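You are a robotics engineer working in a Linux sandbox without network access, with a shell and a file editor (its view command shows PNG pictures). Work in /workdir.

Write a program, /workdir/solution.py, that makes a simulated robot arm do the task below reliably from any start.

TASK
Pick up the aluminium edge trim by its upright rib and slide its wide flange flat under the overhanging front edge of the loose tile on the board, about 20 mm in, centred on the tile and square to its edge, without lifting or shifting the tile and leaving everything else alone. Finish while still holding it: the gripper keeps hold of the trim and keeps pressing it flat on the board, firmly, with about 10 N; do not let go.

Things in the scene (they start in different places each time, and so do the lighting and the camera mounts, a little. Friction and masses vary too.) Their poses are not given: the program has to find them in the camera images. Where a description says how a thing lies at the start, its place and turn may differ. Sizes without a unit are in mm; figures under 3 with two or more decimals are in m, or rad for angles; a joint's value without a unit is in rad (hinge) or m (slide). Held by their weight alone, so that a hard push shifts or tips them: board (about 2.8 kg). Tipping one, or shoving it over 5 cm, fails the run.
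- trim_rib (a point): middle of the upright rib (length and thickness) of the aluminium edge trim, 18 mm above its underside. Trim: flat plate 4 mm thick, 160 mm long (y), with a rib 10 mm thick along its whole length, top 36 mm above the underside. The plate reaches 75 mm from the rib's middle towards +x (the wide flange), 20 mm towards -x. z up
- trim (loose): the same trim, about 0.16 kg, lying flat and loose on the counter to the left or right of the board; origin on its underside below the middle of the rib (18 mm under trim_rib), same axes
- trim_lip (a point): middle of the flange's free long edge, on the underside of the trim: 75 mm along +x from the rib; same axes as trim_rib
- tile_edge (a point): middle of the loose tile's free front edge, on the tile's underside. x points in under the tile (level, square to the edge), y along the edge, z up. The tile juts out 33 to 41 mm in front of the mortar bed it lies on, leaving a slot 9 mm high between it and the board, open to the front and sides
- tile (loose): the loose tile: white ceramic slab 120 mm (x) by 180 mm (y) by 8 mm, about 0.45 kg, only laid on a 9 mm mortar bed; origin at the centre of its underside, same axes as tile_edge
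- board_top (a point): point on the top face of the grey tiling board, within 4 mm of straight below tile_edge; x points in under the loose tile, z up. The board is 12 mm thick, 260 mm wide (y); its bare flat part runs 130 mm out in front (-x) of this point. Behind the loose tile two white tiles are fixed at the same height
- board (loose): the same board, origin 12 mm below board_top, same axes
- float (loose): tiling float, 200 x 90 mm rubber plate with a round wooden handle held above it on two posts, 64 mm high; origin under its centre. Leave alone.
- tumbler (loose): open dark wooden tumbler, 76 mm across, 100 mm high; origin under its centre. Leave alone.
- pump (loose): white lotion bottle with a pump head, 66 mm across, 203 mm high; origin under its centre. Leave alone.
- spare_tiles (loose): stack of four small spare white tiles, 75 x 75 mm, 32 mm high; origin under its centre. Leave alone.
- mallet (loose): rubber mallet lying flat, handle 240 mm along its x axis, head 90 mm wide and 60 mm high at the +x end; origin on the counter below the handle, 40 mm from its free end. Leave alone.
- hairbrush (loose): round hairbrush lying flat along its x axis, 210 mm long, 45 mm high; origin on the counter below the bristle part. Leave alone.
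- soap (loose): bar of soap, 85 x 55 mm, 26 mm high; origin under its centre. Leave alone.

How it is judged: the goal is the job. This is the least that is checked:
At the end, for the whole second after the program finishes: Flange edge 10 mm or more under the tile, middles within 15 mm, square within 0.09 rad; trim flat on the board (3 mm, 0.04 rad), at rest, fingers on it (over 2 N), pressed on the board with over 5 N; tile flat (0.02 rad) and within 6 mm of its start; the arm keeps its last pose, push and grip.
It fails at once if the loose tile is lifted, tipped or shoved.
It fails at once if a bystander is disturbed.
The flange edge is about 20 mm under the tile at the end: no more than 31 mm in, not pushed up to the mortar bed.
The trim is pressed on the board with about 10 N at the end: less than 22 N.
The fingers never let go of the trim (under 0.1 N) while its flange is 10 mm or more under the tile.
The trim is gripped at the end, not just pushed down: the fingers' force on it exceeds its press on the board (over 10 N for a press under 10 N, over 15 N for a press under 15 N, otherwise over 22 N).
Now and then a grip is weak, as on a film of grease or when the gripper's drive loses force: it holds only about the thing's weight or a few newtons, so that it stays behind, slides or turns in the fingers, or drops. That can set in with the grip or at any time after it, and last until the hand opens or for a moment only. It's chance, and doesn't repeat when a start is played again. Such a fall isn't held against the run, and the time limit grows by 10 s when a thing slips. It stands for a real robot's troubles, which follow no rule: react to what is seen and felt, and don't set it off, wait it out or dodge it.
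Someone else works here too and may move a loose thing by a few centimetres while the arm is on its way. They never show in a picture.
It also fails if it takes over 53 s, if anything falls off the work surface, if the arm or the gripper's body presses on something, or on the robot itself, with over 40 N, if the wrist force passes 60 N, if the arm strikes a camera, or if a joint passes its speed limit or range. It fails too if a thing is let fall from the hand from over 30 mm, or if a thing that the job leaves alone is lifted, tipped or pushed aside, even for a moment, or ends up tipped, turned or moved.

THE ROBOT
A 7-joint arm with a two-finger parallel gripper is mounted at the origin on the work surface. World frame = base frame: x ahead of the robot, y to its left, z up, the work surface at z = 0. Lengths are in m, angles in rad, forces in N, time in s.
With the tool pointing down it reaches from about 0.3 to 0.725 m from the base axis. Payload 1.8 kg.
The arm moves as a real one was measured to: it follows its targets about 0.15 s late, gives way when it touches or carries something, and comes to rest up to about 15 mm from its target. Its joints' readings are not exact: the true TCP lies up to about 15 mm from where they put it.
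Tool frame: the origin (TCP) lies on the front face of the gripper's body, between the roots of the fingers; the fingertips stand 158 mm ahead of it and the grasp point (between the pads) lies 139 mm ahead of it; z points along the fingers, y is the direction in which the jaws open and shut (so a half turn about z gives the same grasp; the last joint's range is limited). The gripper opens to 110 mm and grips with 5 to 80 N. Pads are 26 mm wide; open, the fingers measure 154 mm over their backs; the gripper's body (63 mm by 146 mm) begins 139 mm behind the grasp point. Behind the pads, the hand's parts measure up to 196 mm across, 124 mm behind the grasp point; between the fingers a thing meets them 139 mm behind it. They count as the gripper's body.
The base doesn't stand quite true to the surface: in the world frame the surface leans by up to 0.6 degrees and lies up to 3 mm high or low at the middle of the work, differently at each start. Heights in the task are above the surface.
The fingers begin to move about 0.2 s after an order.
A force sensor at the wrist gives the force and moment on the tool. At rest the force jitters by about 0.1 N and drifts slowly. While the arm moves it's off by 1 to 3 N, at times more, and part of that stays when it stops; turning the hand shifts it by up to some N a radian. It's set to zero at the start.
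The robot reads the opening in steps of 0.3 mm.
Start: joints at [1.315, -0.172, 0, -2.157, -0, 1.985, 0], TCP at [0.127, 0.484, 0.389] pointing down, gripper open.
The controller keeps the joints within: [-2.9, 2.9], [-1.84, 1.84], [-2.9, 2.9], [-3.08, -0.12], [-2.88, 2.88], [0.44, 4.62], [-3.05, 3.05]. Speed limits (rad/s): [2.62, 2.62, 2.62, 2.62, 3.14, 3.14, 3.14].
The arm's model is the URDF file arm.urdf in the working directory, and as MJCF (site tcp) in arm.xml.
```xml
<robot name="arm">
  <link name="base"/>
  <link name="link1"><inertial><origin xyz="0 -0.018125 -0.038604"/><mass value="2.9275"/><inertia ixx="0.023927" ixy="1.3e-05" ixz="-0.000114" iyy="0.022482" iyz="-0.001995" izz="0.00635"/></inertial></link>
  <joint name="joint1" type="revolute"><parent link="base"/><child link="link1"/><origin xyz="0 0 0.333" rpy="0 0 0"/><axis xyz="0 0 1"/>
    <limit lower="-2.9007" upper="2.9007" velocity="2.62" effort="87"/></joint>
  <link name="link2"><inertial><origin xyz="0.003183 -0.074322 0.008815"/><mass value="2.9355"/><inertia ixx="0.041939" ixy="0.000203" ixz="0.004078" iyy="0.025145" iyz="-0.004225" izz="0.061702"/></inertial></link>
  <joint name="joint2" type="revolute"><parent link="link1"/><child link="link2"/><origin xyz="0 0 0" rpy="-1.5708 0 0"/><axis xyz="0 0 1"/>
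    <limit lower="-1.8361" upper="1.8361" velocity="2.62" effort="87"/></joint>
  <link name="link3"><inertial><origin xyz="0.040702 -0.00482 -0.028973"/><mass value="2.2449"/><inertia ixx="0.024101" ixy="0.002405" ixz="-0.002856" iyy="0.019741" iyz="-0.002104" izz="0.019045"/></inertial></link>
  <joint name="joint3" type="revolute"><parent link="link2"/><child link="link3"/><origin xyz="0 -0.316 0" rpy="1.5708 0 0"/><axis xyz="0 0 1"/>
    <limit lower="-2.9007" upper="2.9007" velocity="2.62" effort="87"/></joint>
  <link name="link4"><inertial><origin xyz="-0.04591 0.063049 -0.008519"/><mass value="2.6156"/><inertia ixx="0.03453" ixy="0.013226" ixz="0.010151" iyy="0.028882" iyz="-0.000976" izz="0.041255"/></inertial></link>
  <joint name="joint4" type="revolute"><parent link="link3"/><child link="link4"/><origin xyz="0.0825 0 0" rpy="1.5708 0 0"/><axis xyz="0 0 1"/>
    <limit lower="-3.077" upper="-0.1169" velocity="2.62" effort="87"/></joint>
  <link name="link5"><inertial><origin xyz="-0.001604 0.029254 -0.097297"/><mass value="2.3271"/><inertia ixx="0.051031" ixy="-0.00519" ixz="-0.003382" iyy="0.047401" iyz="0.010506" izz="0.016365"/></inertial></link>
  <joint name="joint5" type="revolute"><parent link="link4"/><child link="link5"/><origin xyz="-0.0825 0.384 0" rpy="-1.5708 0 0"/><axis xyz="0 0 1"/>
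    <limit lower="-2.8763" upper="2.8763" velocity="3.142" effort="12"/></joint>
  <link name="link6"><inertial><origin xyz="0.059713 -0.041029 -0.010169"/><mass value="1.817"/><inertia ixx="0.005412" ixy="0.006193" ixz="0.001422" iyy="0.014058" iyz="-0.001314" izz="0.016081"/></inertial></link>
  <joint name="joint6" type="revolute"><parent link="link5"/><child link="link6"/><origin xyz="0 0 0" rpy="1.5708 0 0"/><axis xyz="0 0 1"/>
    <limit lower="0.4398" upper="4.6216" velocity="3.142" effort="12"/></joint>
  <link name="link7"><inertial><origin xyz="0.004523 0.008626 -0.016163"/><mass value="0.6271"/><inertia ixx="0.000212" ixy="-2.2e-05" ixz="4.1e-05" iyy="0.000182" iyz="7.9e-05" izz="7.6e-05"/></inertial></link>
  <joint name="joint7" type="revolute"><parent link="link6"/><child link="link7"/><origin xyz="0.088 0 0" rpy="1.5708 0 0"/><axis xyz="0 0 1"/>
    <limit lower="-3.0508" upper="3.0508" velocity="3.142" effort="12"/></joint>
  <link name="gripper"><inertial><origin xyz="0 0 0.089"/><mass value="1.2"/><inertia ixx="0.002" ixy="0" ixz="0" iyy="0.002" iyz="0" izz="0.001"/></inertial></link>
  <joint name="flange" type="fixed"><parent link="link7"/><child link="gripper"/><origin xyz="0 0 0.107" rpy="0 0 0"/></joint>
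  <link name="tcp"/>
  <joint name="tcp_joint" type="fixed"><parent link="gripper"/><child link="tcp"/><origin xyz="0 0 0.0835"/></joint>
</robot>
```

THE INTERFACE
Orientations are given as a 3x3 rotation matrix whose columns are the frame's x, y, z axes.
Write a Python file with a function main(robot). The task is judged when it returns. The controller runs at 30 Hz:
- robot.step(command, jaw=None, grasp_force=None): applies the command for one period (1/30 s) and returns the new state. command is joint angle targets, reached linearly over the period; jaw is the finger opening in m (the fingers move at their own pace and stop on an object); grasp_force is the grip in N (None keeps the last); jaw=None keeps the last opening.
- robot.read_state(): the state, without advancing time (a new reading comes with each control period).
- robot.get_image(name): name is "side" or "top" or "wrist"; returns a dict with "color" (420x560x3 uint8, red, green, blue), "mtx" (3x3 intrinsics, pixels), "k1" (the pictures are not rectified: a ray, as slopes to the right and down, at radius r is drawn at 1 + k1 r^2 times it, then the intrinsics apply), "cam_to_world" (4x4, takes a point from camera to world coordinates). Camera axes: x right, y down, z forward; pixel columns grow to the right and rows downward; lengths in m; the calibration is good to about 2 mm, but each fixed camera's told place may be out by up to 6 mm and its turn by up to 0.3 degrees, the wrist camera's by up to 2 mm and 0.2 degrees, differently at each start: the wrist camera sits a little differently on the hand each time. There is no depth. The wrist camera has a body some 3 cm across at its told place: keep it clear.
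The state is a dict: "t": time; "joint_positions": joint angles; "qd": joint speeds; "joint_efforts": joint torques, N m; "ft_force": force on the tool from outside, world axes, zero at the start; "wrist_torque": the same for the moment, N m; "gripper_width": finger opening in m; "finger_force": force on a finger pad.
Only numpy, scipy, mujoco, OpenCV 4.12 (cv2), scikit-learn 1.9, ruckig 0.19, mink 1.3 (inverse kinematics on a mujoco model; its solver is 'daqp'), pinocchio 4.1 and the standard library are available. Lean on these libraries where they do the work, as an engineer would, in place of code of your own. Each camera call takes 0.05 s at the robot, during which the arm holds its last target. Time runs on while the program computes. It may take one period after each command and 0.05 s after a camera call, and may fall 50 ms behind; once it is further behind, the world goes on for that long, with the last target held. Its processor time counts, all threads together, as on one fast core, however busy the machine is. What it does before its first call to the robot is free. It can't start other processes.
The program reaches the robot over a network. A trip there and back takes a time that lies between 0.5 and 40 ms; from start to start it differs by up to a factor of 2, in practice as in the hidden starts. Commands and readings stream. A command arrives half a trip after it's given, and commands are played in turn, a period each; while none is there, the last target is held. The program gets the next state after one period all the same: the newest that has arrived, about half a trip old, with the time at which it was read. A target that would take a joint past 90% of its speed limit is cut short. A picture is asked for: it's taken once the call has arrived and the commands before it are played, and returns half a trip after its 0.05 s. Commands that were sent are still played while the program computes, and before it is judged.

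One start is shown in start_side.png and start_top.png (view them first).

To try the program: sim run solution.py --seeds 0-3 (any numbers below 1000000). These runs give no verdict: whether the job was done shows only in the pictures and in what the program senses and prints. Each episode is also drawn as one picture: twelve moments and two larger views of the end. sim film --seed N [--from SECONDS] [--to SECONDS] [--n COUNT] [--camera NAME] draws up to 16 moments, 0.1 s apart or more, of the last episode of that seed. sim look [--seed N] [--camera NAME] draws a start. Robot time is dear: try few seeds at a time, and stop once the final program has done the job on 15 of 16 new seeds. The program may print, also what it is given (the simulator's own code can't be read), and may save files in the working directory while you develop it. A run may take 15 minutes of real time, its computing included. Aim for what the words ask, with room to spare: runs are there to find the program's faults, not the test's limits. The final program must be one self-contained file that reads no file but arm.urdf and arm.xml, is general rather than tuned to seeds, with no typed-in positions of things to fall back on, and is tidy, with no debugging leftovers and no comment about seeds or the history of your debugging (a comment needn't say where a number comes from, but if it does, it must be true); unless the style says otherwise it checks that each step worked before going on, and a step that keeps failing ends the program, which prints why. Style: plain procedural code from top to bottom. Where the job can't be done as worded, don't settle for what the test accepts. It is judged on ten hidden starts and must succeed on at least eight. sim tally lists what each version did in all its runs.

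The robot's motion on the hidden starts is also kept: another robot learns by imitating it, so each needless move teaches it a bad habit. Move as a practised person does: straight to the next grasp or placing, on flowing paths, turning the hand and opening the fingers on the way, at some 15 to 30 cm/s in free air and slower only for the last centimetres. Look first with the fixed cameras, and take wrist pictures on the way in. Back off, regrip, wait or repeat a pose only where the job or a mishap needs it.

View /workdir/start_side.png

View /workdir/start_top.png

```bash
cd /workdir; ls -la; cat arm.xml; sim --help; sim run --help; sim look --help; nproc
```

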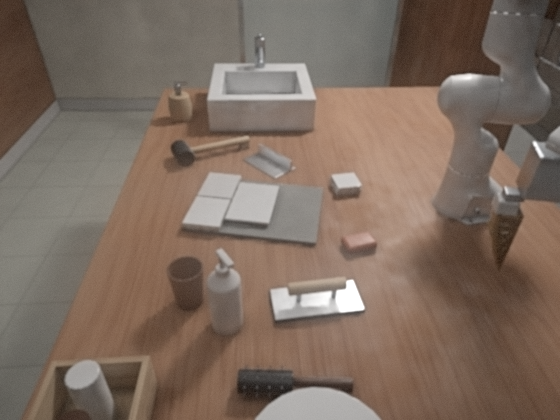

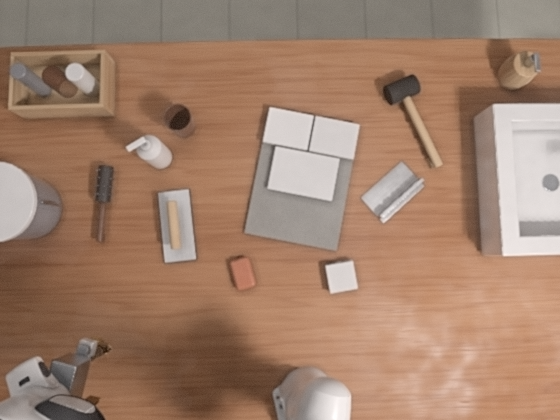

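```text
total 600
drwxr-xr-x  3 agent agent   4096 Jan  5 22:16 .
drwxr-xr-x 23 root  root    4096 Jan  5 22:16 ..
-rw-r--r--  1 agent agent   3548 Jan  1  1970 arm.urdf
-rw-r--r--  1 agent agent   2521 Jan  1  1970 arm.xml
drwxr-xr-x  2 agent agent   4096 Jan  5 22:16 pics
-rw-r--r--  1 agent agent 297532 Jan  1  1970 start_side.png
-rw-r--r--  1 agent agent 292536 Jan  1  1970 start_top.png
<mujoco model="arm">
  <compiler angle="radian" eulerseq="XYZ"/>
  <worldbody>
    <body name="link1" pos="0 0 0.333" euler="0 0 0">
      <joint name="joint1" axis="0 0 1" range="-2.9007 2.9007" armature="0.135"/>
      <inertial pos="0 -0.018125 -0.038604" mass="2.9275" fullinertia="0.023927 0.022482 0.00635 1.3e-05 -0.000114 -0.001995"/>
      <body name="link2" pos="0 0 0" euler="-1.5708 0 0">
        <joint name="joint2" axis="0 0 1" range="-1.8361 1.8361" armature="0.271"/>
        <inertial pos="0.003183 -0.074322 0.008815" mass="2.9355" fullinertia="0.041939 0.025145 0.061702 0.000203 0.004078 -0.004225"/>
        <body name="link3" pos="0 -0.316 0" euler="1.5708 0 0">
          <joint name="joint3" axis="0 0 1" range="-2.9007 2.9007" armature="0.0984"/>
          <inertial pos="0.040702 -0.00482 -0.028973" mass="2.2449" fullinertia="0.024101 0.019741 0.019045 0.002405 -0.002856 -0.002104"/>
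          <body name="link4" pos="0.0825 0 0" euler="1.5708 0 0">
            <joint name="joint4" axis="0 0 1" range="-3.077 -0.1169" armature="0.0771"/>
            <inertial pos="-0.04591 0.063049 -0.008519" mass="2.6156" fullinertia="0.03453 0.028882 0.041255 0.013226 0.010151 -0.000976"/>
            <body name="link5" pos="-0.0825 0.384 0" euler="-1.5708 0 0">
              <joint name="joint5" axis="0 0 1" range="-2.8763 2.8763" armature="0.0378"/>
              <inertial pos="-0.001604 0.029254 -0.097297" mass="2.3271" fullinertia="0.051031 0.047401 0.016365 -0.00519 -0.003382 0.010506"/>
              <body name="link6" pos="0 0 0" euler="1.5708 0 0">
                <joint name="joint6" axis="0 0 1" range="0.4398 4.6216" armature="0.0402"/>
                <inertial pos="0.059713 -0.041029 -0.010169" mass="1.817" fullinertia="0.005412 0.014058 0.016081 0.006193 0.001422 -0.001314"/>
                <body name="link7" pos="0.088 0 0" euler="1.5708 0 0">
                  <joint name="joint7" axis="0 0 1" range="-3.0508 3.0508" armature="0.0228"/>
                  <inertial pos="0.004523 0.008626 -0.016163" mass="0.6271" fullinertia="0.000212 0.000182 7.6e-05 -2.2e-05 4.1e-05 7.9e-05"/>
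                  <body name="gripper" pos="0 0 0.107" euler="0 0 0">
                    <inertial pos="0 0 0.089" mass="1.2" diaginertia="0.002 0.002 0.001"/>
                    <site name="tcp" pos="0 0 0.0835"/>
                  </body>
                </body>
              </body>
            </body>
          </body>
        </body>
      </body>
    </body>
  </worldbody>
</mujoco>usage: sim [-h] {run,look,film,tally} ...

positional arguments:
  {run,look,film,tally}

options:
  -h, --help            show this help message and exit
usage: sim run [-h] [--seeds SEEDS] [--film] program

positional arguments:
  program

options:
  -h, --help     show this help message and exit
  --seeds SEEDS
  --film
usage: sim look [-h] [--seed SEED] [--camera CAMERA]

options:
  -h, --help       show this help message and exit
  --seed SEED
  --camera CAMERA
4
```

```bash
cd /workdir; for s in 0 1 2 3 4 5 6 7 8 9 10 11; do sim look --seed $s --camera top; done; sim look --seed 0 --camera wrist; sim look --seed 1; ls pics; sim film --help; python -V
```

```text
picture: /workdir/pics/look_1.png
picture: /workdir/pics/look_2.png
picture: /workdir/pics/look_3.png
picture: /workdir/pics/look_4.png
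picture: /workdir/pics/look_5.png
picture: /workdir/pics/look_6.png
picture: /workdir/pics/look_7.png
picture: /workdir/pics/look_8.png
picture: /workdir/pics/look_9.png
picture: /workdir/pics/look_10.png
picture: /workdir/pics/look_11.png
picture: /workdir/pics/look_12.png
picture: /workdir/pics/look_13.png
picture: /workdir/pics/look_14.png
look_1.png
look_10.png
look_11.png
look_12.png
look_13.png
look_14.png
look_2.png
look_3.png
look_4.png
look_5.png
look_6.png
look_7.png
look_8.png
look_9.png
usage: sim film [-h] [--seed SEED] [--from START] [--to STOP] [--n N]
                [--camera CAMERA]

options:
  -h, --help       show this help message and exit
  --seed SEED
  --from START
  --to STOP
  --n N
  --camera CAMERA
Python 3.13.15
```

```bash
cd /workdir; python -c "
import cv2,numpy as np
I=[cv2.imread(f'pics/look_{i}.png') for i in range(1,15)]
print([i.shape for i in I])
cv2.imwrite('m.png',np.vstack([np.hstack(I[3*r:3*r+3]) for r in range(4)]))
"
```

View /workdir/m.png

View /workdir/pics/look_13.png

```text
[(420, 560, 3), (420, 560, 3), (420, 560, 3), (420, 560, 3), (420, 560, 3), (420, 560, 3), (420, 560, 3), (420, 560, 3), (420, 560, 3), (420, 560, 3), (420, 560, 3), (420, 560, 3), (420, 560, 3), (420, 560, 3)]
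```

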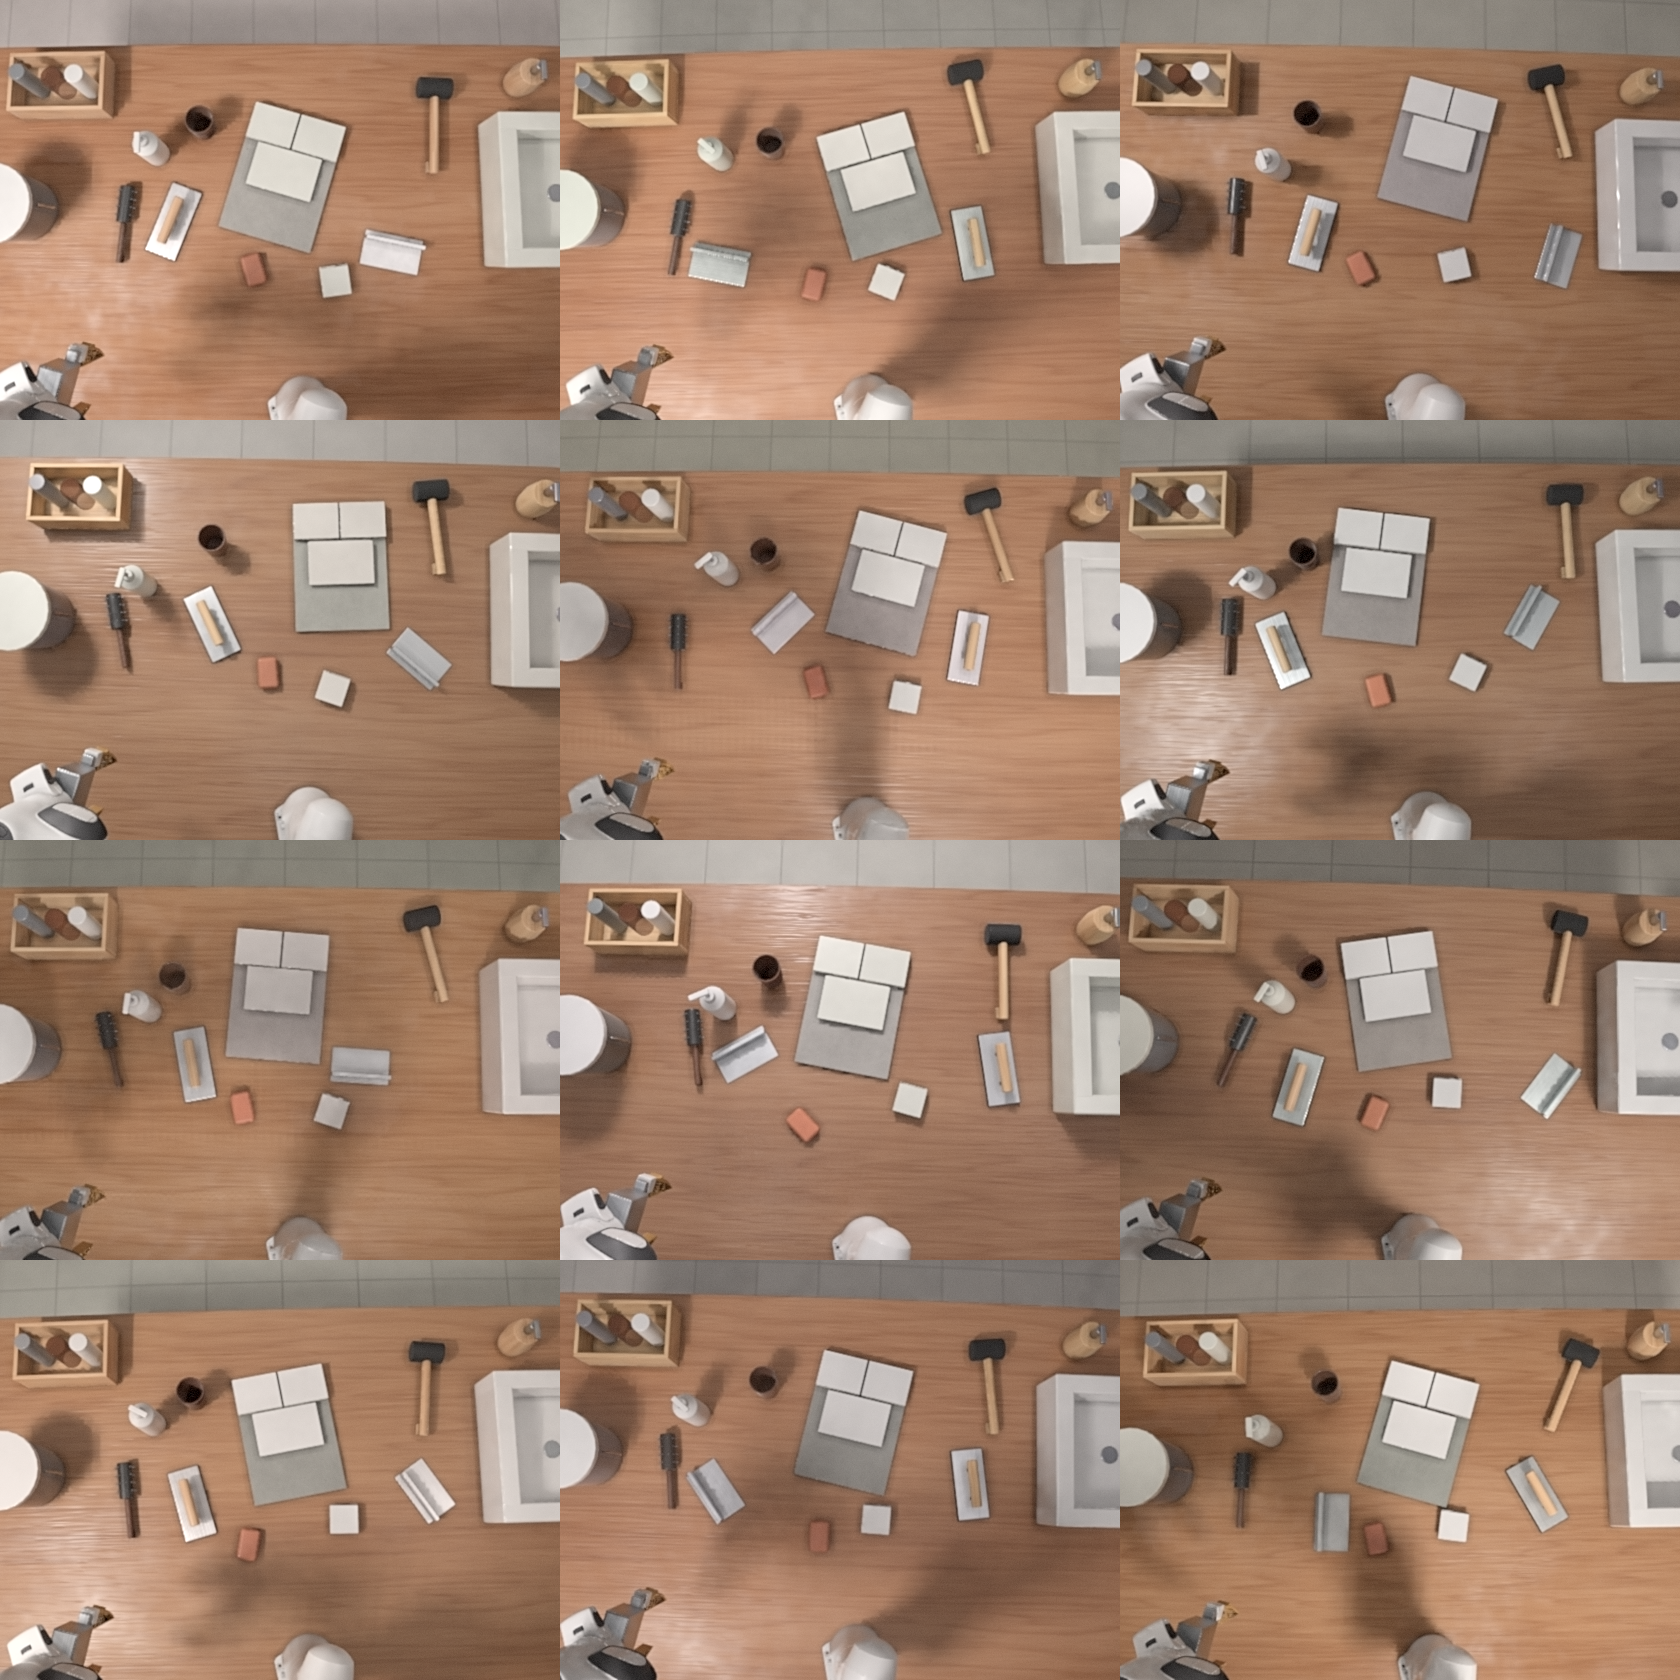

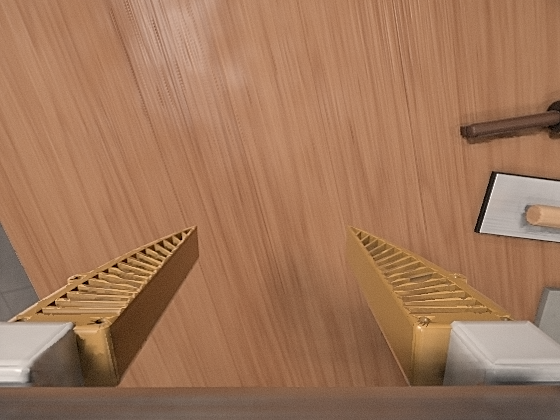

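```bash
cd /workdir; mkdir -p data; cat > cap.py <<'E'
import pickle,os,numpy as np
def main(robot):
    d={n:robot.get_image(n) for n in('top','side','wrist')}
    d['s']=robot.read_state()
    import time
    np.set_printoptions(precision=4,suppress=True)
    for n in('top','side','wrist'): print(n,{k:v for k,v in d[n].items() if k!='color'})
    print(d['s'])
    f='data/cap_%d.pkl'%time.time_ns(); print(f)
    pickle.dump(d,open(f,'wb'))
E
time sim run cap.py --seeds 0-2; ls data pics
```

```text
seed 0: ran (1.45 s)
  peaks (forces smoothed over 0.04 s; joint_speed as a share of its limit): {'wrist_N': 0.05, 'joint_speed': 0.0}
  printed:
    top {'mtx': array([[476.5964,   0.    , 281.0382],
           [  0.    , 476.5964, 210.105 ],
           [  0.    ,   0.    ,   1.    ]]), 'k1': -0.05019196172135057, 'cam_to_world': array([[-0.0073, -0.9954,  0.0955,  0.3964],
           [-1.    ,  0.0077,  0.0032,  0.054 ],
           [-0.0039, -0.0955, -0.9954,  1.3109],
           [ 0.    ,  0.    ,  0.    ,  1.    ]])}
    side {'mtx': array([[423.8029,   0.    , 285.3958],
           [  0.    , 423.8029, 207.8613],
           [  0.    ,   0.    ,   1.    ]]), 'k1': 0.03542609375107235, 'cam_to_world': array([[-0.9982,  0.0202, -0.0569,  0.5839],
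           [ 0.0577,  0.5953, -0.8015,  0.9757],
           [ 0.0177, -0.8033, -0.5953,  0.7274],
           [ 0.    ,  0.    ,  0.    ,  1.    ]])}
    wrist {'mtx': array([[313.5703,   0.    , 281.8165],
           [  0.    , 313.5703, 206.6465],
           [  0.    ,   0.    ,   1.    ]]), 'k1': -0.004549304934554034, 'cam_to_world': array([[ 0.9676, -0.2448, -0.0625,  0.1549],
           [-0.2527, -0.9386, -0.2349,  0.5592],
           [-0.0012,  0.2431, -0.97  ,  0.4511],
           [ 0.    ,  0.    ,  0.    ,  1.    ]])}
    {'t': 0.15, 'joint_positions': array([ 1.315 , -0.1691,  0.    , -2.1562,  0.    ,  1.9854, -0.    ]), 'qd': array([-0.0006,  0.    , -0.0003, -0.    ,  0.0005, -0.0005, -0.0004]), 'joint_efforts': array([  0.0064, -27.7598,  -0.215 ,  25.3499,   0.7275,   2.6643,
            -0.1287]), 'ft_force': array([ 0.0224,  0.0292, -0.0916]), 'wrist_torque': array([-0.0108, -0.0092,  0.0039]), 'finger_force': 0.0, 'gripper_width': 0.110424}
    data/cap_1799187528813280609.pkl
seed 1: ran (1.45 s)
  peaks (forces smoothed over 0.04 s; joint_speed as a share of its limit): {'wrist_N': 0.06, 'joint_speed': 0.0}
  printed:
    top {'mtx': array([[476.5964,   0.    , 281.0382],
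           [  0.    , 476.5964, 210.105 ],
           [  0.    ,   0.    ,   1.    ]]), 'k1': -0.05019196172135057, 'cam_to_world': array([[-0.0201, -0.9952,  0.0959,  0.3897],
           [-0.9998,  0.0203,  0.0006,  0.0726],
           [-0.0025, -0.0959, -0.9954,  1.3302],
           [ 0.    ,  0.    ,  0.    ,  1.    ]])}
    side {'mtx': array([[423.8029,   0.    , 285.3958],
           [  0.    , 423.8029, 207.8613],
           [  0.    ,   0.    ,   1.    ]]), 'k1': 0.03542609375107235, 'cam_to_world': array([[-0.9961,  0.0596, -0.0645,  0.5895],
           [ 0.0874,  0.5933, -0.8002,  0.9945],
           [-0.0094, -0.8028, -0.5962,  0.7328],
           [ 0.    ,  0.    ,  0.    ,  1.    ]])}
    wrist {'mtx': array([[313.5703,   0.    , 281.8165],
           [  0.    , 313.5703, 206.6465],
           [  0.    ,   0.    ,   1.    ]]), 'k1': -0.004549304934554034, 'cam_to_world': array([[ 0.9676, -0.2448, -0.0625,  0.1549],
           [-0.2526, -0.9386, -0.2349,  0.5592],
           [-0.0012,  0.2431, -0.97  ,  0.4511],
           [ 0.    ,  0.    ,  0.    ,  1.    ]])}
    {'t': 0.15, 'joint_positions': array([ 1.315 , -0.1691,  0.    , -2.1562, -0.    ,  1.9854, -0.    ]), 'qd': array([ 0.0001, -0.0009,  0.0003, -0.0008, -0.0004,  0.0006,  0.0001]), 'joint_efforts': array([ -0.237 , -27.4878,  -0.422 ,  25.3733,   0.6912,   2.7023,
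            -0.0987]), 'ft_force': array([ 0.0343, -0.0072,  0.0215]), 'wrist_torque': array([-0.0137,  0.0063, -0.0073]), 'finger_force': 0.0, 'gripper_width': 0.110424}
    data/cap_1799187528877529355.pkl
seed 2: ran (1.46 s)
  peaks (forces smoothed over 0.04 s; joint_speed as a share of its limit): {'wrist_N': 0.04, 'joint_speed': 0.0}
  printed:
    top {'mtx': array([[476.5964,   0.    , 281.0382],
           [  0.    , 476.5964, 210.105 ],
           [  0.    ,   0.    ,   1.    ]]), 'k1': -0.05019196172135057, 'cam_to_world': array([[ 0.0145, -0.9946,  0.1023,  0.3878],
           [-0.9998, -0.0162, -0.0152,  0.0796],
           [ 0.0168, -0.102 , -0.9946,  1.3339],
           [ 0.    ,  0.    ,  0.    ,  1.    ]])}
    side {'mtx': array([[423.8029,   0.    , 285.3958],
           [  0.    , 423.8029, 207.8613],
           [  0.    ,   0.    ,   1.    ]]), 'k1': 0.03542609375107235, 'cam_to_world': array([[-0.9989,  0.027 , -0.0377,  0.5783],
           [ 0.0464,  0.6081, -0.7925,  0.9927],
           [ 0.0016, -0.7934, -0.6087,  0.7618],
           [ 0.    ,  0.    ,  0.    ,  1.    ]])}
    wrist {'mtx': array([[313.5703,   0.    , 281.8165],
           [  0.    , 313.5703, 206.6465],
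           [  0.    ,   0.    ,   1.    ]]), 'k1': -0.004549304934554034, 'cam_to_world': array([[ 0.9676, -0.2448, -0.0625,  0.1549],
           [-0.2527, -0.9386, -0.2349,  0.5592],
           [-0.0012,  0.2431, -0.97  ,  0.4511],
           [ 0.    ,  0.    ,  0.    ,  1.    ]])}
    {'t': 0.1583, 'joint_positions': array([ 1.315 , -0.1691, -0.    , -2.1562, -0.    ,  1.9854,  0.    ]), 'qd': array([ 0.    ,  0.0003, -0.0002, -0.0002,  0.0004,  0.0001, -0.0001]), 'joint_efforts': array([  0.0167, -27.7608,  -0.1764,  25.3134,   0.7541,   2.5667,
            -0.1386]), 'ft_force': array([-0.0778,  0.0672,  0.0299]), 'wrist_torque': array([0.009 , 0.0051, 0.003 ]), 'finger_force': 0.0, 'gripper_width': 0.110424}
    data/cap_1799187528839938118.pkl
3 run
data:
cap_1799187528813280609.pkl
cap_1799187528839938118.pkl
cap_1799187528877529355.pkl

pics:
look_1.png
look_10.png
look_11.png
look_12.png
look_13.png
look_14.png
look_2.png
look_3.png
look_4.png
look_5.png
look_6.png
look_7.png
look_8.png
look_9.png

real	0m1.840s
user	0m0.026s
sys	0m0.000s
```

```bash
cd /workdir; mkdir -p looks; for i in $(seq 0 11); do cp pics/look_$((i+1)).png looks/top_$i.png; done
time (for s in $(seq 12 47); do p=$(sim look --seed $s --camera top | awk '{print $2}'); cp $p looks/top_$s.png; done)
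python -c "
import cv2,numpy as np
O=[]
for s in range(48):
    I=cv2.GaussianBlur(cv2.imread(f'looks/top_{s}.png'),(0,0),0.7).astype(float)
    c=(I[...,2]-I[...,0])/(I[...,2]+I[...,0]+20)
    O.append(np.clip(255-c*900,0,255)[60:330,90:490])
cv2.imwrite('m.png',np.vstack([np.hstack(O[5*r+12:5*r+17]) for r in range(7)]))
"
```

View /workdir/m.png

```text

real	0m51.129s
user	0m0.999s
sys	0m0.269s
[ WARN:0@0.346] global loadsave.cpp:1063 imwrite_ Unsupported depth image for selected encoder is fallbacked to CV_8U.
```

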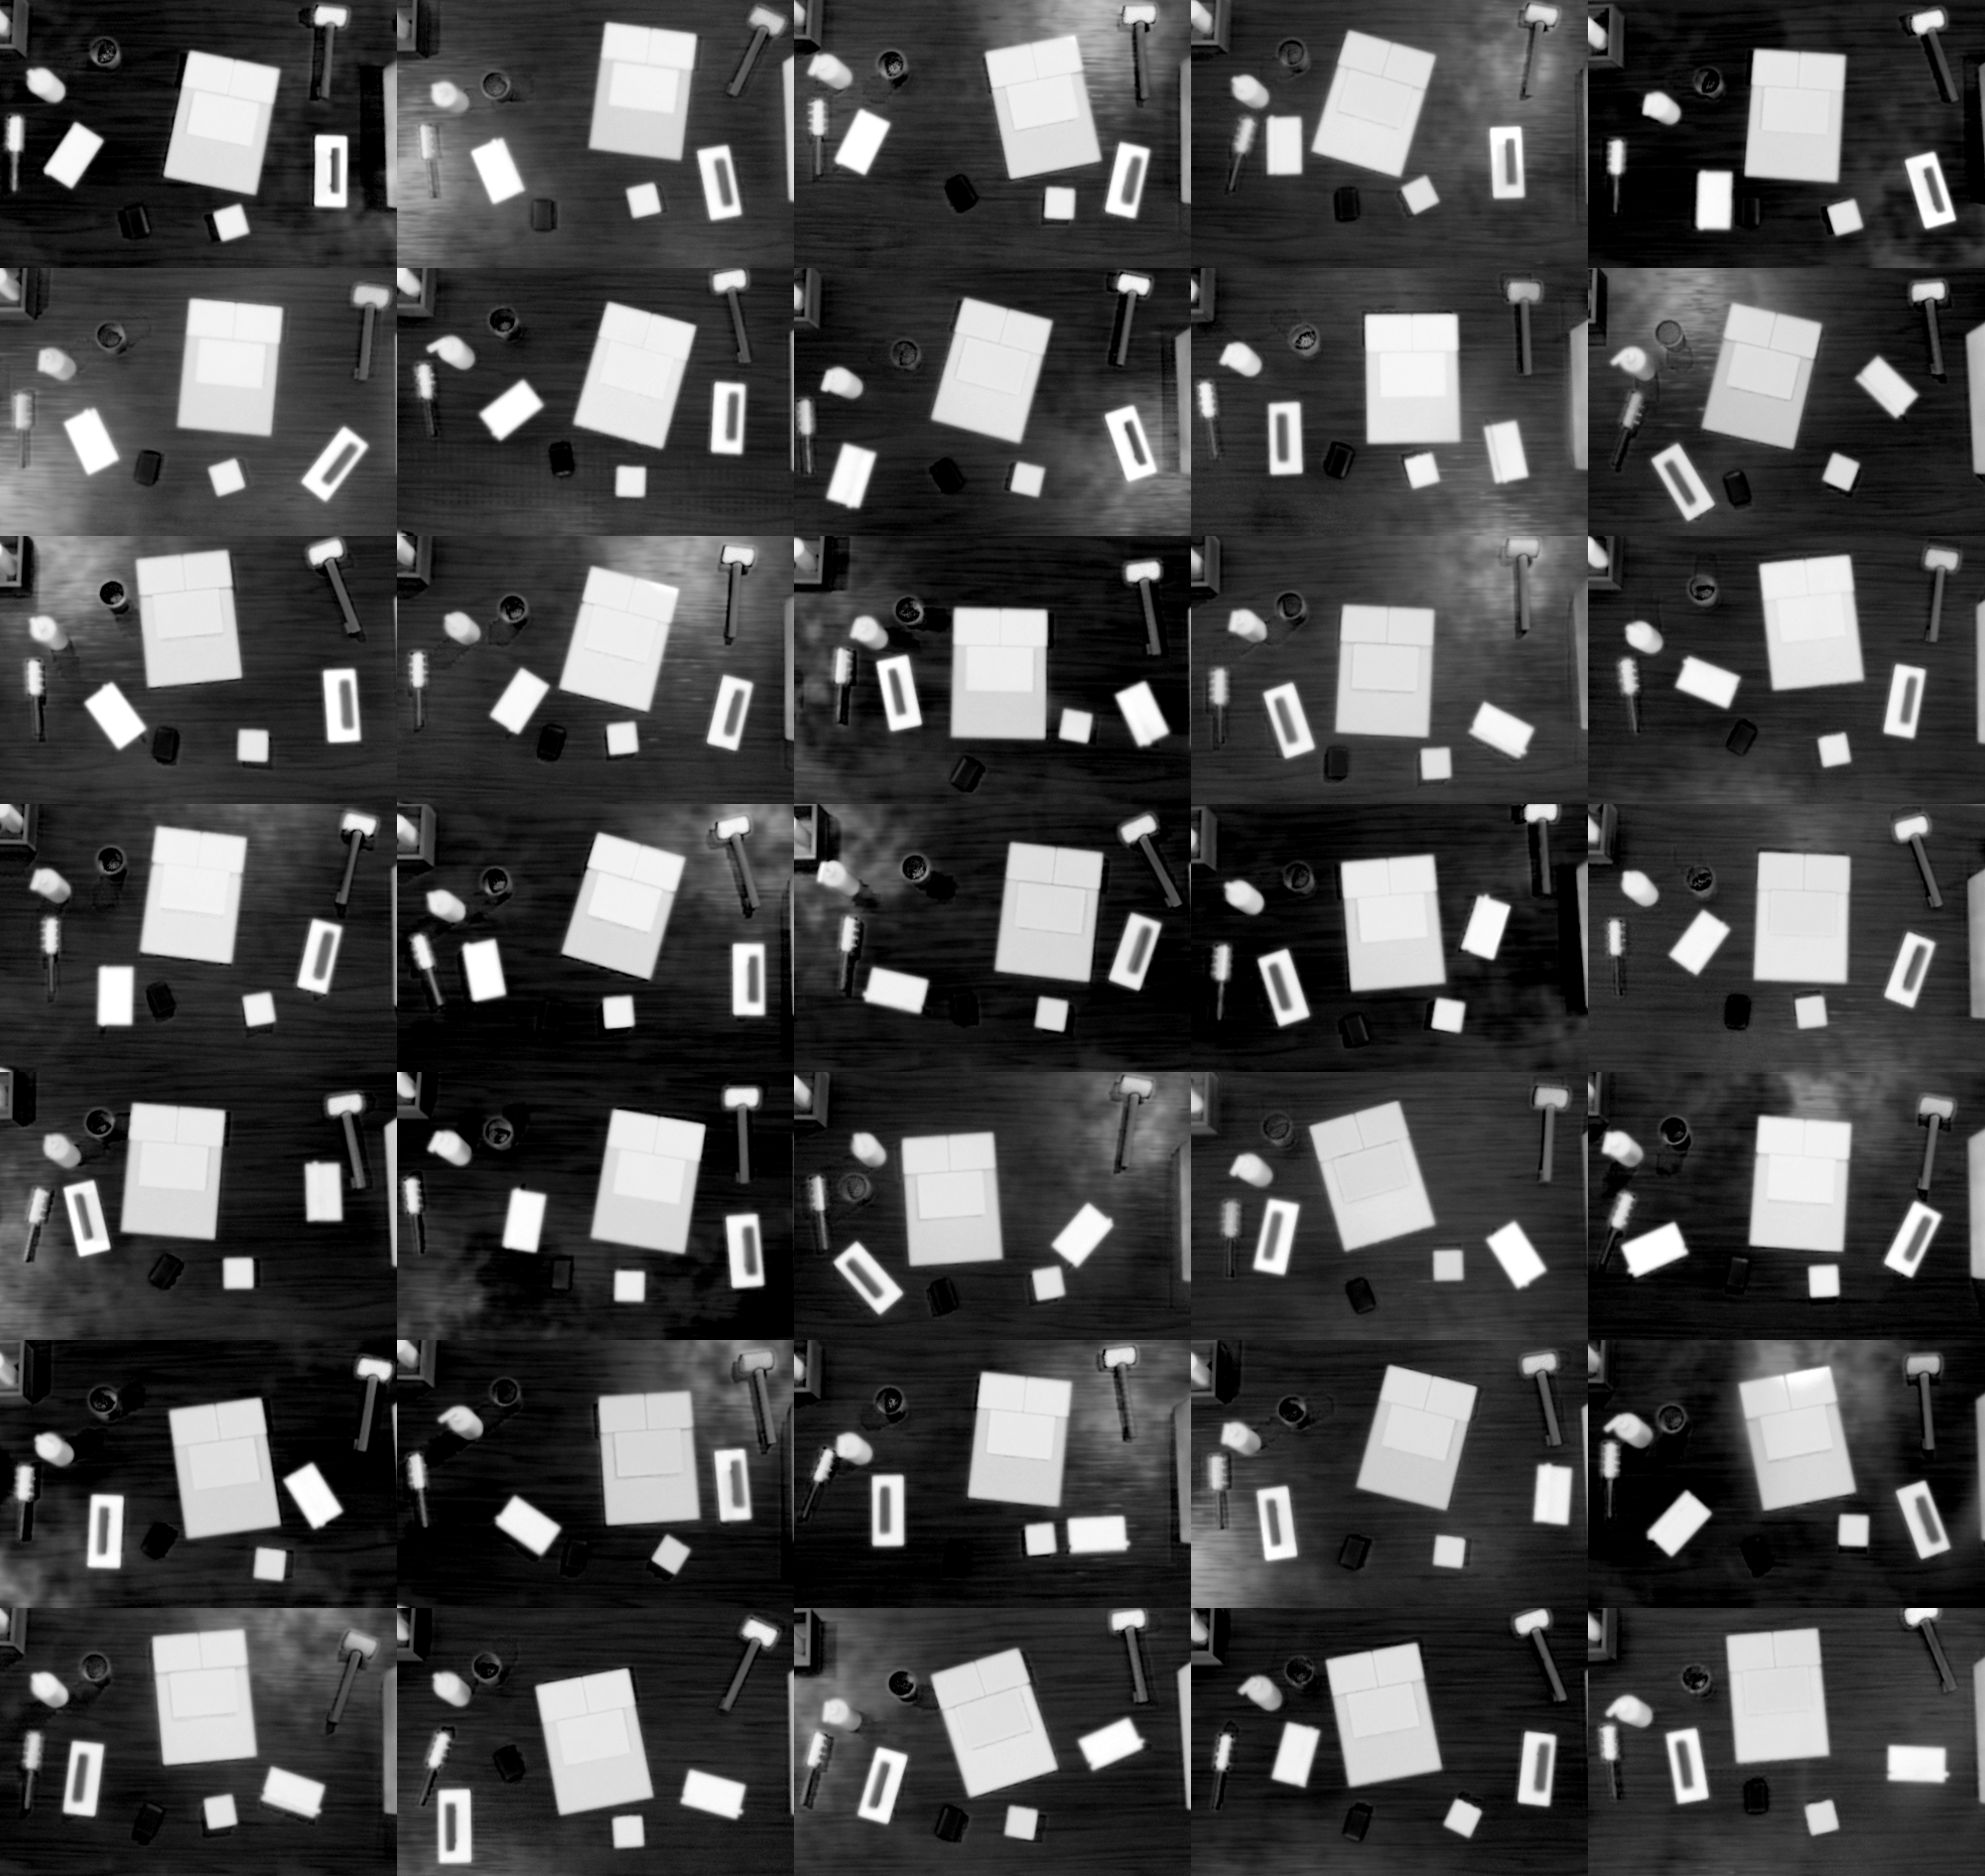

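```bash
cd /workdir; cat > base.py <<'E'
import cv2, mujoco, numpy as np
from scipy.spatial.transform import Rotation
cv2.setNumThreads(1)
DT=1/30
TIP=0.158
MODEL=mujoco.MjModel.from_xml_path('arm.xml'); DATA=mujoco.MjData(MODEL)
def frame(xyz,yaw=0.):
    T=np.eye(4); c,s=np.cos(yaw),np.sin(yaw); T[:2,:2]=[[c,-s],[s,c]]; T[:3,3]=xyz; return T
def yaw_of(T): return np.arctan2(T[1,0],T[0,0])
def wrap(a): return (a+np.pi)%(2*np.pi)-np.pi
FLIP=np.diag([1.,-1,-1])
def fk(q):
    DATA.qpos[:]=q; mujoco.mj_kinematics(MODEL,DATA)
    R=DATA.site_xmat[0].reshape(3,3); T=np.eye(4); T[:3,:3]=R@FLIP; T[:3,3]=DATA.site_xpos[0]+TIP*R[:,2]; return T
def ik(T,q):
    q=q.copy(); J=np.zeros((6,7))
    for _ in range(4):
        H=fk(q); mujoco.mj_comPos(MODEL,DATA)
        mujoco.mj_jac(MODEL,DATA,J[:3],J[3:],H[:3,3].copy(),MODEL.site_bodyid[0])
        e=np.r_[T[:3,3]-H[:3,3],Rotation.from_matrix(T[:3,:3]@H[:3,:3].T).as_rotvec()]
        k=[0,1,3,4,5,6]
        q[k]+=np.linalg.solve(J[:,k].T@J[:,k]+1e-5*np.eye(6),J[:,k].T@e)
    return q
def project(v,P):
    C=v['cam_to_world']; p=(P-C[:3,3])@C[:3,:3]; s=p[...,:2]/np.maximum(p[...,2:],1e-3)
    s=s*(1+v['k1']*np.minimum((s*s).sum(-1,keepdims=True),2)); K=v['mtx']
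    return s*[K[0,0],K[1,1]]+K[:2,2]
def greyness(c):
    c=c.astype(np.float32); return np.clip(1-3.5*(c[...,0]-c[...,2])/(c[...,0]+c[...,2]+20),0,1)
def find_rect(v,size,z,yaws,centre=(0.55,0),half=0.56,res=0.004):
    n=int(half/res); a=np.arange(-n,n+1)*res
    X,Y=np.meshgrid(a+centre[0],a+centre[1]); uv=project(v,np.stack([X,Y,np.full_like(X,z)],-1)).astype(np.float32)
    G=cv2.remap(np.clip((greyness(v['color'])-0.4)/0.4,0,1),uv,None,cv2.INTER_LINEAR)
    k=[int(s/res/2)*2+1 for s in size]; K=[s+6 for s in k]; best=(-1,None)
    for yaw in yaws:
        M=cv2.getRotationMatrix2D((n,n),np.degrees(yaw),1); W=cv2.warpAffine(G,M,G.shape)
        i=cv2.boxFilter(W,-1,k,normalize=False); o=cv2.boxFilter(W,-1,K,normalize=False)
        S=i/np.prod(k)-0.6*(o-i)/(np.prod(K)-np.prod(k))
        _,s,_,l=cv2.minMaxLoc(S)
        if s>best[0]: best=(s,frame([*centre,z],yaw)@frame([(l[0]-n)*res,(l[1]-n)*res,0]))
    return best
E
cat > t1.py <<'E'
from base import *
import pickle,glob,time
O=[]
for f in sorted(glob.glob('data/cap*')):
    d=pickle.load(open(f,'rb')); v=d['top']; t=time.time()
    s,T=find_rect(v,(.095,.16),.004,np.radians(np.arange(0,180,6)))
    s2,B=find_rect(v,(.355,.26),.02,np.radians(np.arange(-40,41,4)))
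    print(v['cam_to_world'][:3,3],s,T[:3,3],yaw_of(T),s2,B[:3,3],yaw_of(B),time.time()-t)
    row=[]
    for vv,F,h in((v,B@frame([0,0,.009]),.22),(d['side'],B@frame([0,0,.009]),.22),(v,T,.11),(d['side'],T,.11)):
        a=np.linspace(-h,h,440);X,Y=np.meshgrid(a,-a);P=np.stack([X,Y,0*X],-1)@F[:3,:3].T+F[:3,3]
        row.append(cv2.remap(vv['color'],project(vv,P).astype(np.float32),None,cv2.INTER_CUBIC))
    O.append(np.hstack(row))
cv2.imwrite('m.png',np.vstack(O)[...,::-1])
print(np.linalg.inv(fk(d['s']['joint_positions']))@d['wrist']['cam_to_world'])
R=[]
for s in range(48):
    v['color']=cv2.imread(f'looks/top_{s}.png')[...,::-1]
    s1,T=find_rect(v,(.095,.16),.004,np.radians(np.arange(0,180,6)))
    s2,B=find_rect(v,(.355,.26),.02,np.radians(np.arange(-40,41,4)))
    R.append([s,s1,*T[:2,3],np.hypot(*T[:2,3]),s2,*B[:2,3],yaw_of(B)])
np.set_printoptions(precision=3,suppress=True);print(np.array(R))
E
python t1.py
```

View /workdir/m.png

```text
[0.39640958 0.05403216 1.31090436] 0.8999057221977312 [ 0.40429009 -0.24301568  0.004     ] 2.9321531433504737 0.8913392788118535 [0.6148839 0.0521352 0.02     ] -0.2792526803190927 0.04846787452697754
[0.38775895 0.0795992  1.33393558] 0.8888153097168795 [ 0.40366387 -0.38565494  0.004     ] 1.2566370614359172 0.8587279218172552 [ 0.70380187 -0.04410198  0.02      ] -0.2792526803190927 0.04550814628601074
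[0.38969258 0.07263037 1.33024626] 0.8761490291184575 [0.37302477 0.41792795 0.004     ] 2.9321531433504737 0.9176065324534948 [ 0.58794082 -0.03073262  0.02      ] 0.2792526803190927 0.04569363594055176
[[ 3.60874875e-04 -9.70408527e-01 -2.41468756e-01  7.97038912e-02]
 [-9.99999268e-01 -6.29117536e-04  1.03378348e-03 -8.37855063e-03]
 [-1.15510453e-03  2.41468206e-01 -9.70408044e-01  2.21293560e-01]
 [ 0.00000000e+00  0.00000000e+00  0.00000000e+00  1.00000000e+00]]
[[ 0.     0.876  0.395 -0.229  0.457  0.805  0.615  0.069 -0.279]
 [ 1.     0.876  0.373  0.418  0.56   0.918  0.588 -0.031  0.279]
 [ 2.     0.896  0.382 -0.362  0.526  0.919  0.691 -0.032 -0.279]
 [ 3.     0.874  0.433 -0.309  0.532  0.86   0.694 -0.096  0.   ]
 [ 4.     0.893  0.545  0.238  0.595  0.926  0.65  -0.058 -0.279]
 [ 5.     0.881  0.547 -0.294  0.621  0.849  0.671  0.141 -0.14 ]
 [ 6.     0.887  0.47  -0.144  0.492  0.837  0.672  0.08  -0.07 ]
 [ 7.     0.847  0.513  0.344  0.618  0.814  0.636  0.039 -0.209]
 [ 8.     0.867  0.409 -0.342  0.533  0.84   0.663  0.089  0.14 ]
 [ 9.     0.894  0.452 -0.328  0.559  0.904  0.62   0.05   0.14 ]
 [10.     0.876  0.466  0.429  0.633  0.884  0.652  0.037 -0.279]
 [11.     0.905  0.378  0.268  0.463  0.914  0.623  0.021 -0.279]
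 [12.     0.878  0.506  0.403  0.647  0.877  0.591 -0.017 -0.209]
 [13.     0.786  0.462  0.324  0.565  0.849  0.683 -0.087 -0.14 ]
 [14.     0.84   0.547  0.417  0.688  0.767  0.632 -0.094  0.14 ]
 [15.     0.889  0.534  0.348  0.637  0.87   0.65   0.088 -0.279]
 [16.     0.903  0.378  0.256  0.457  0.903  0.612  0.024 -0.07 ]
 [17.     0.766  0.422 -0.56   0.701  0.789  0.669 -0.045 -0.14 ]
 [18.     0.885  0.544  0.287  0.615  0.864  0.635 -0.066 -0.279]
 [19.     0.884  0.359  0.449  0.575  0.906  0.652  0.05  -0.279]
 [20.     0.864  0.412 -0.275  0.495  0.869  0.626 -0.016  0.   ]
 [21.     0.9    0.597 -0.238  0.643  0.792  0.636  0.117 -0.209]
 [22.     0.838  0.438  0.284  0.522  0.788  0.701  0.075  0.07 ]
 [23.     0.88   0.48   0.264  0.547  0.829  0.644 -0.019 -0.279]
 [24.     0.893  0.426 -0.37   0.565  0.876  0.552  0.028 -0.07 ]
 [25.     0.864  0.386 -0.261  0.465  0.92   0.558  0.06  -0.07 ]
 [26.     0.897  0.531  0.271  0.596  0.877  0.696 -0.022  0.07 ]
 [27.     0.902  0.402  0.284  0.492  0.871  0.683  0.058 -0.14 ]
 [28.     0.907  0.477  0.365  0.6    0.87   0.653 -0.034 -0.279]
 [29.     0.89   0.418  0.322  0.528  0.818  0.631 -0.112 -0.14 ]
 [30.     0.879  0.586 -0.226  0.628  0.87   0.603  0.04   0.07 ]
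 [31.     0.872  0.555  0.293  0.628  0.917  0.618  0.003 -0.07 ]
 [32.     0.891  0.594 -0.308  0.669  0.806  0.666  0.116 -0.07 ]
 [33.     0.875  0.526  0.251  0.582  0.798  0.638 -0.105 -0.209]
 [34.     0.884  0.476 -0.202  0.517  0.921  0.583  0.163  0.07 ]
 [35.     0.84   0.416 -0.304  0.515  0.798  0.655  0.097  0.279]
 [36.     0.866  0.445  0.422  0.613  0.811  0.619  0.007 -0.07 ]
 [37.     0.882  0.491 -0.274  0.563  0.866  0.578 -0.024  0.14 ]
 [38.     0.9    0.42   0.243  0.485  0.865  0.602 -0.1    0.   ]
 [39.     0.896  0.386 -0.24   0.455  0.918  0.659 -0.031 -0.14 ]
 [40.     0.879  0.495 -0.412  0.644  0.897  0.665 -0.033 -0.279]
 [41.     0.889  0.427  0.353  0.554  0.77   0.657  0.015  0.14 ]
 [42.     0.864  0.414 -0.212  0.465  0.808  0.684  0.029  0.07 ]
 [43.     0.847  0.405 -0.277  0.491  0.787  0.57   0.055  0.14 ]
 [44.     0.886  0.55  -0.285  0.619  0.89   0.616  0.044  0.279]
 [45.     0.875  0.53   0.314  0.616  0.832  0.642  0.065  0.14 ]
 [46.     0.843  0.49  -0.32   0.585  0.849  0.693  0.07   0.07 ]
 [47.     0.876  0.547  0.326  0.637  0.798  0.727  0.024 -0.209]]
```

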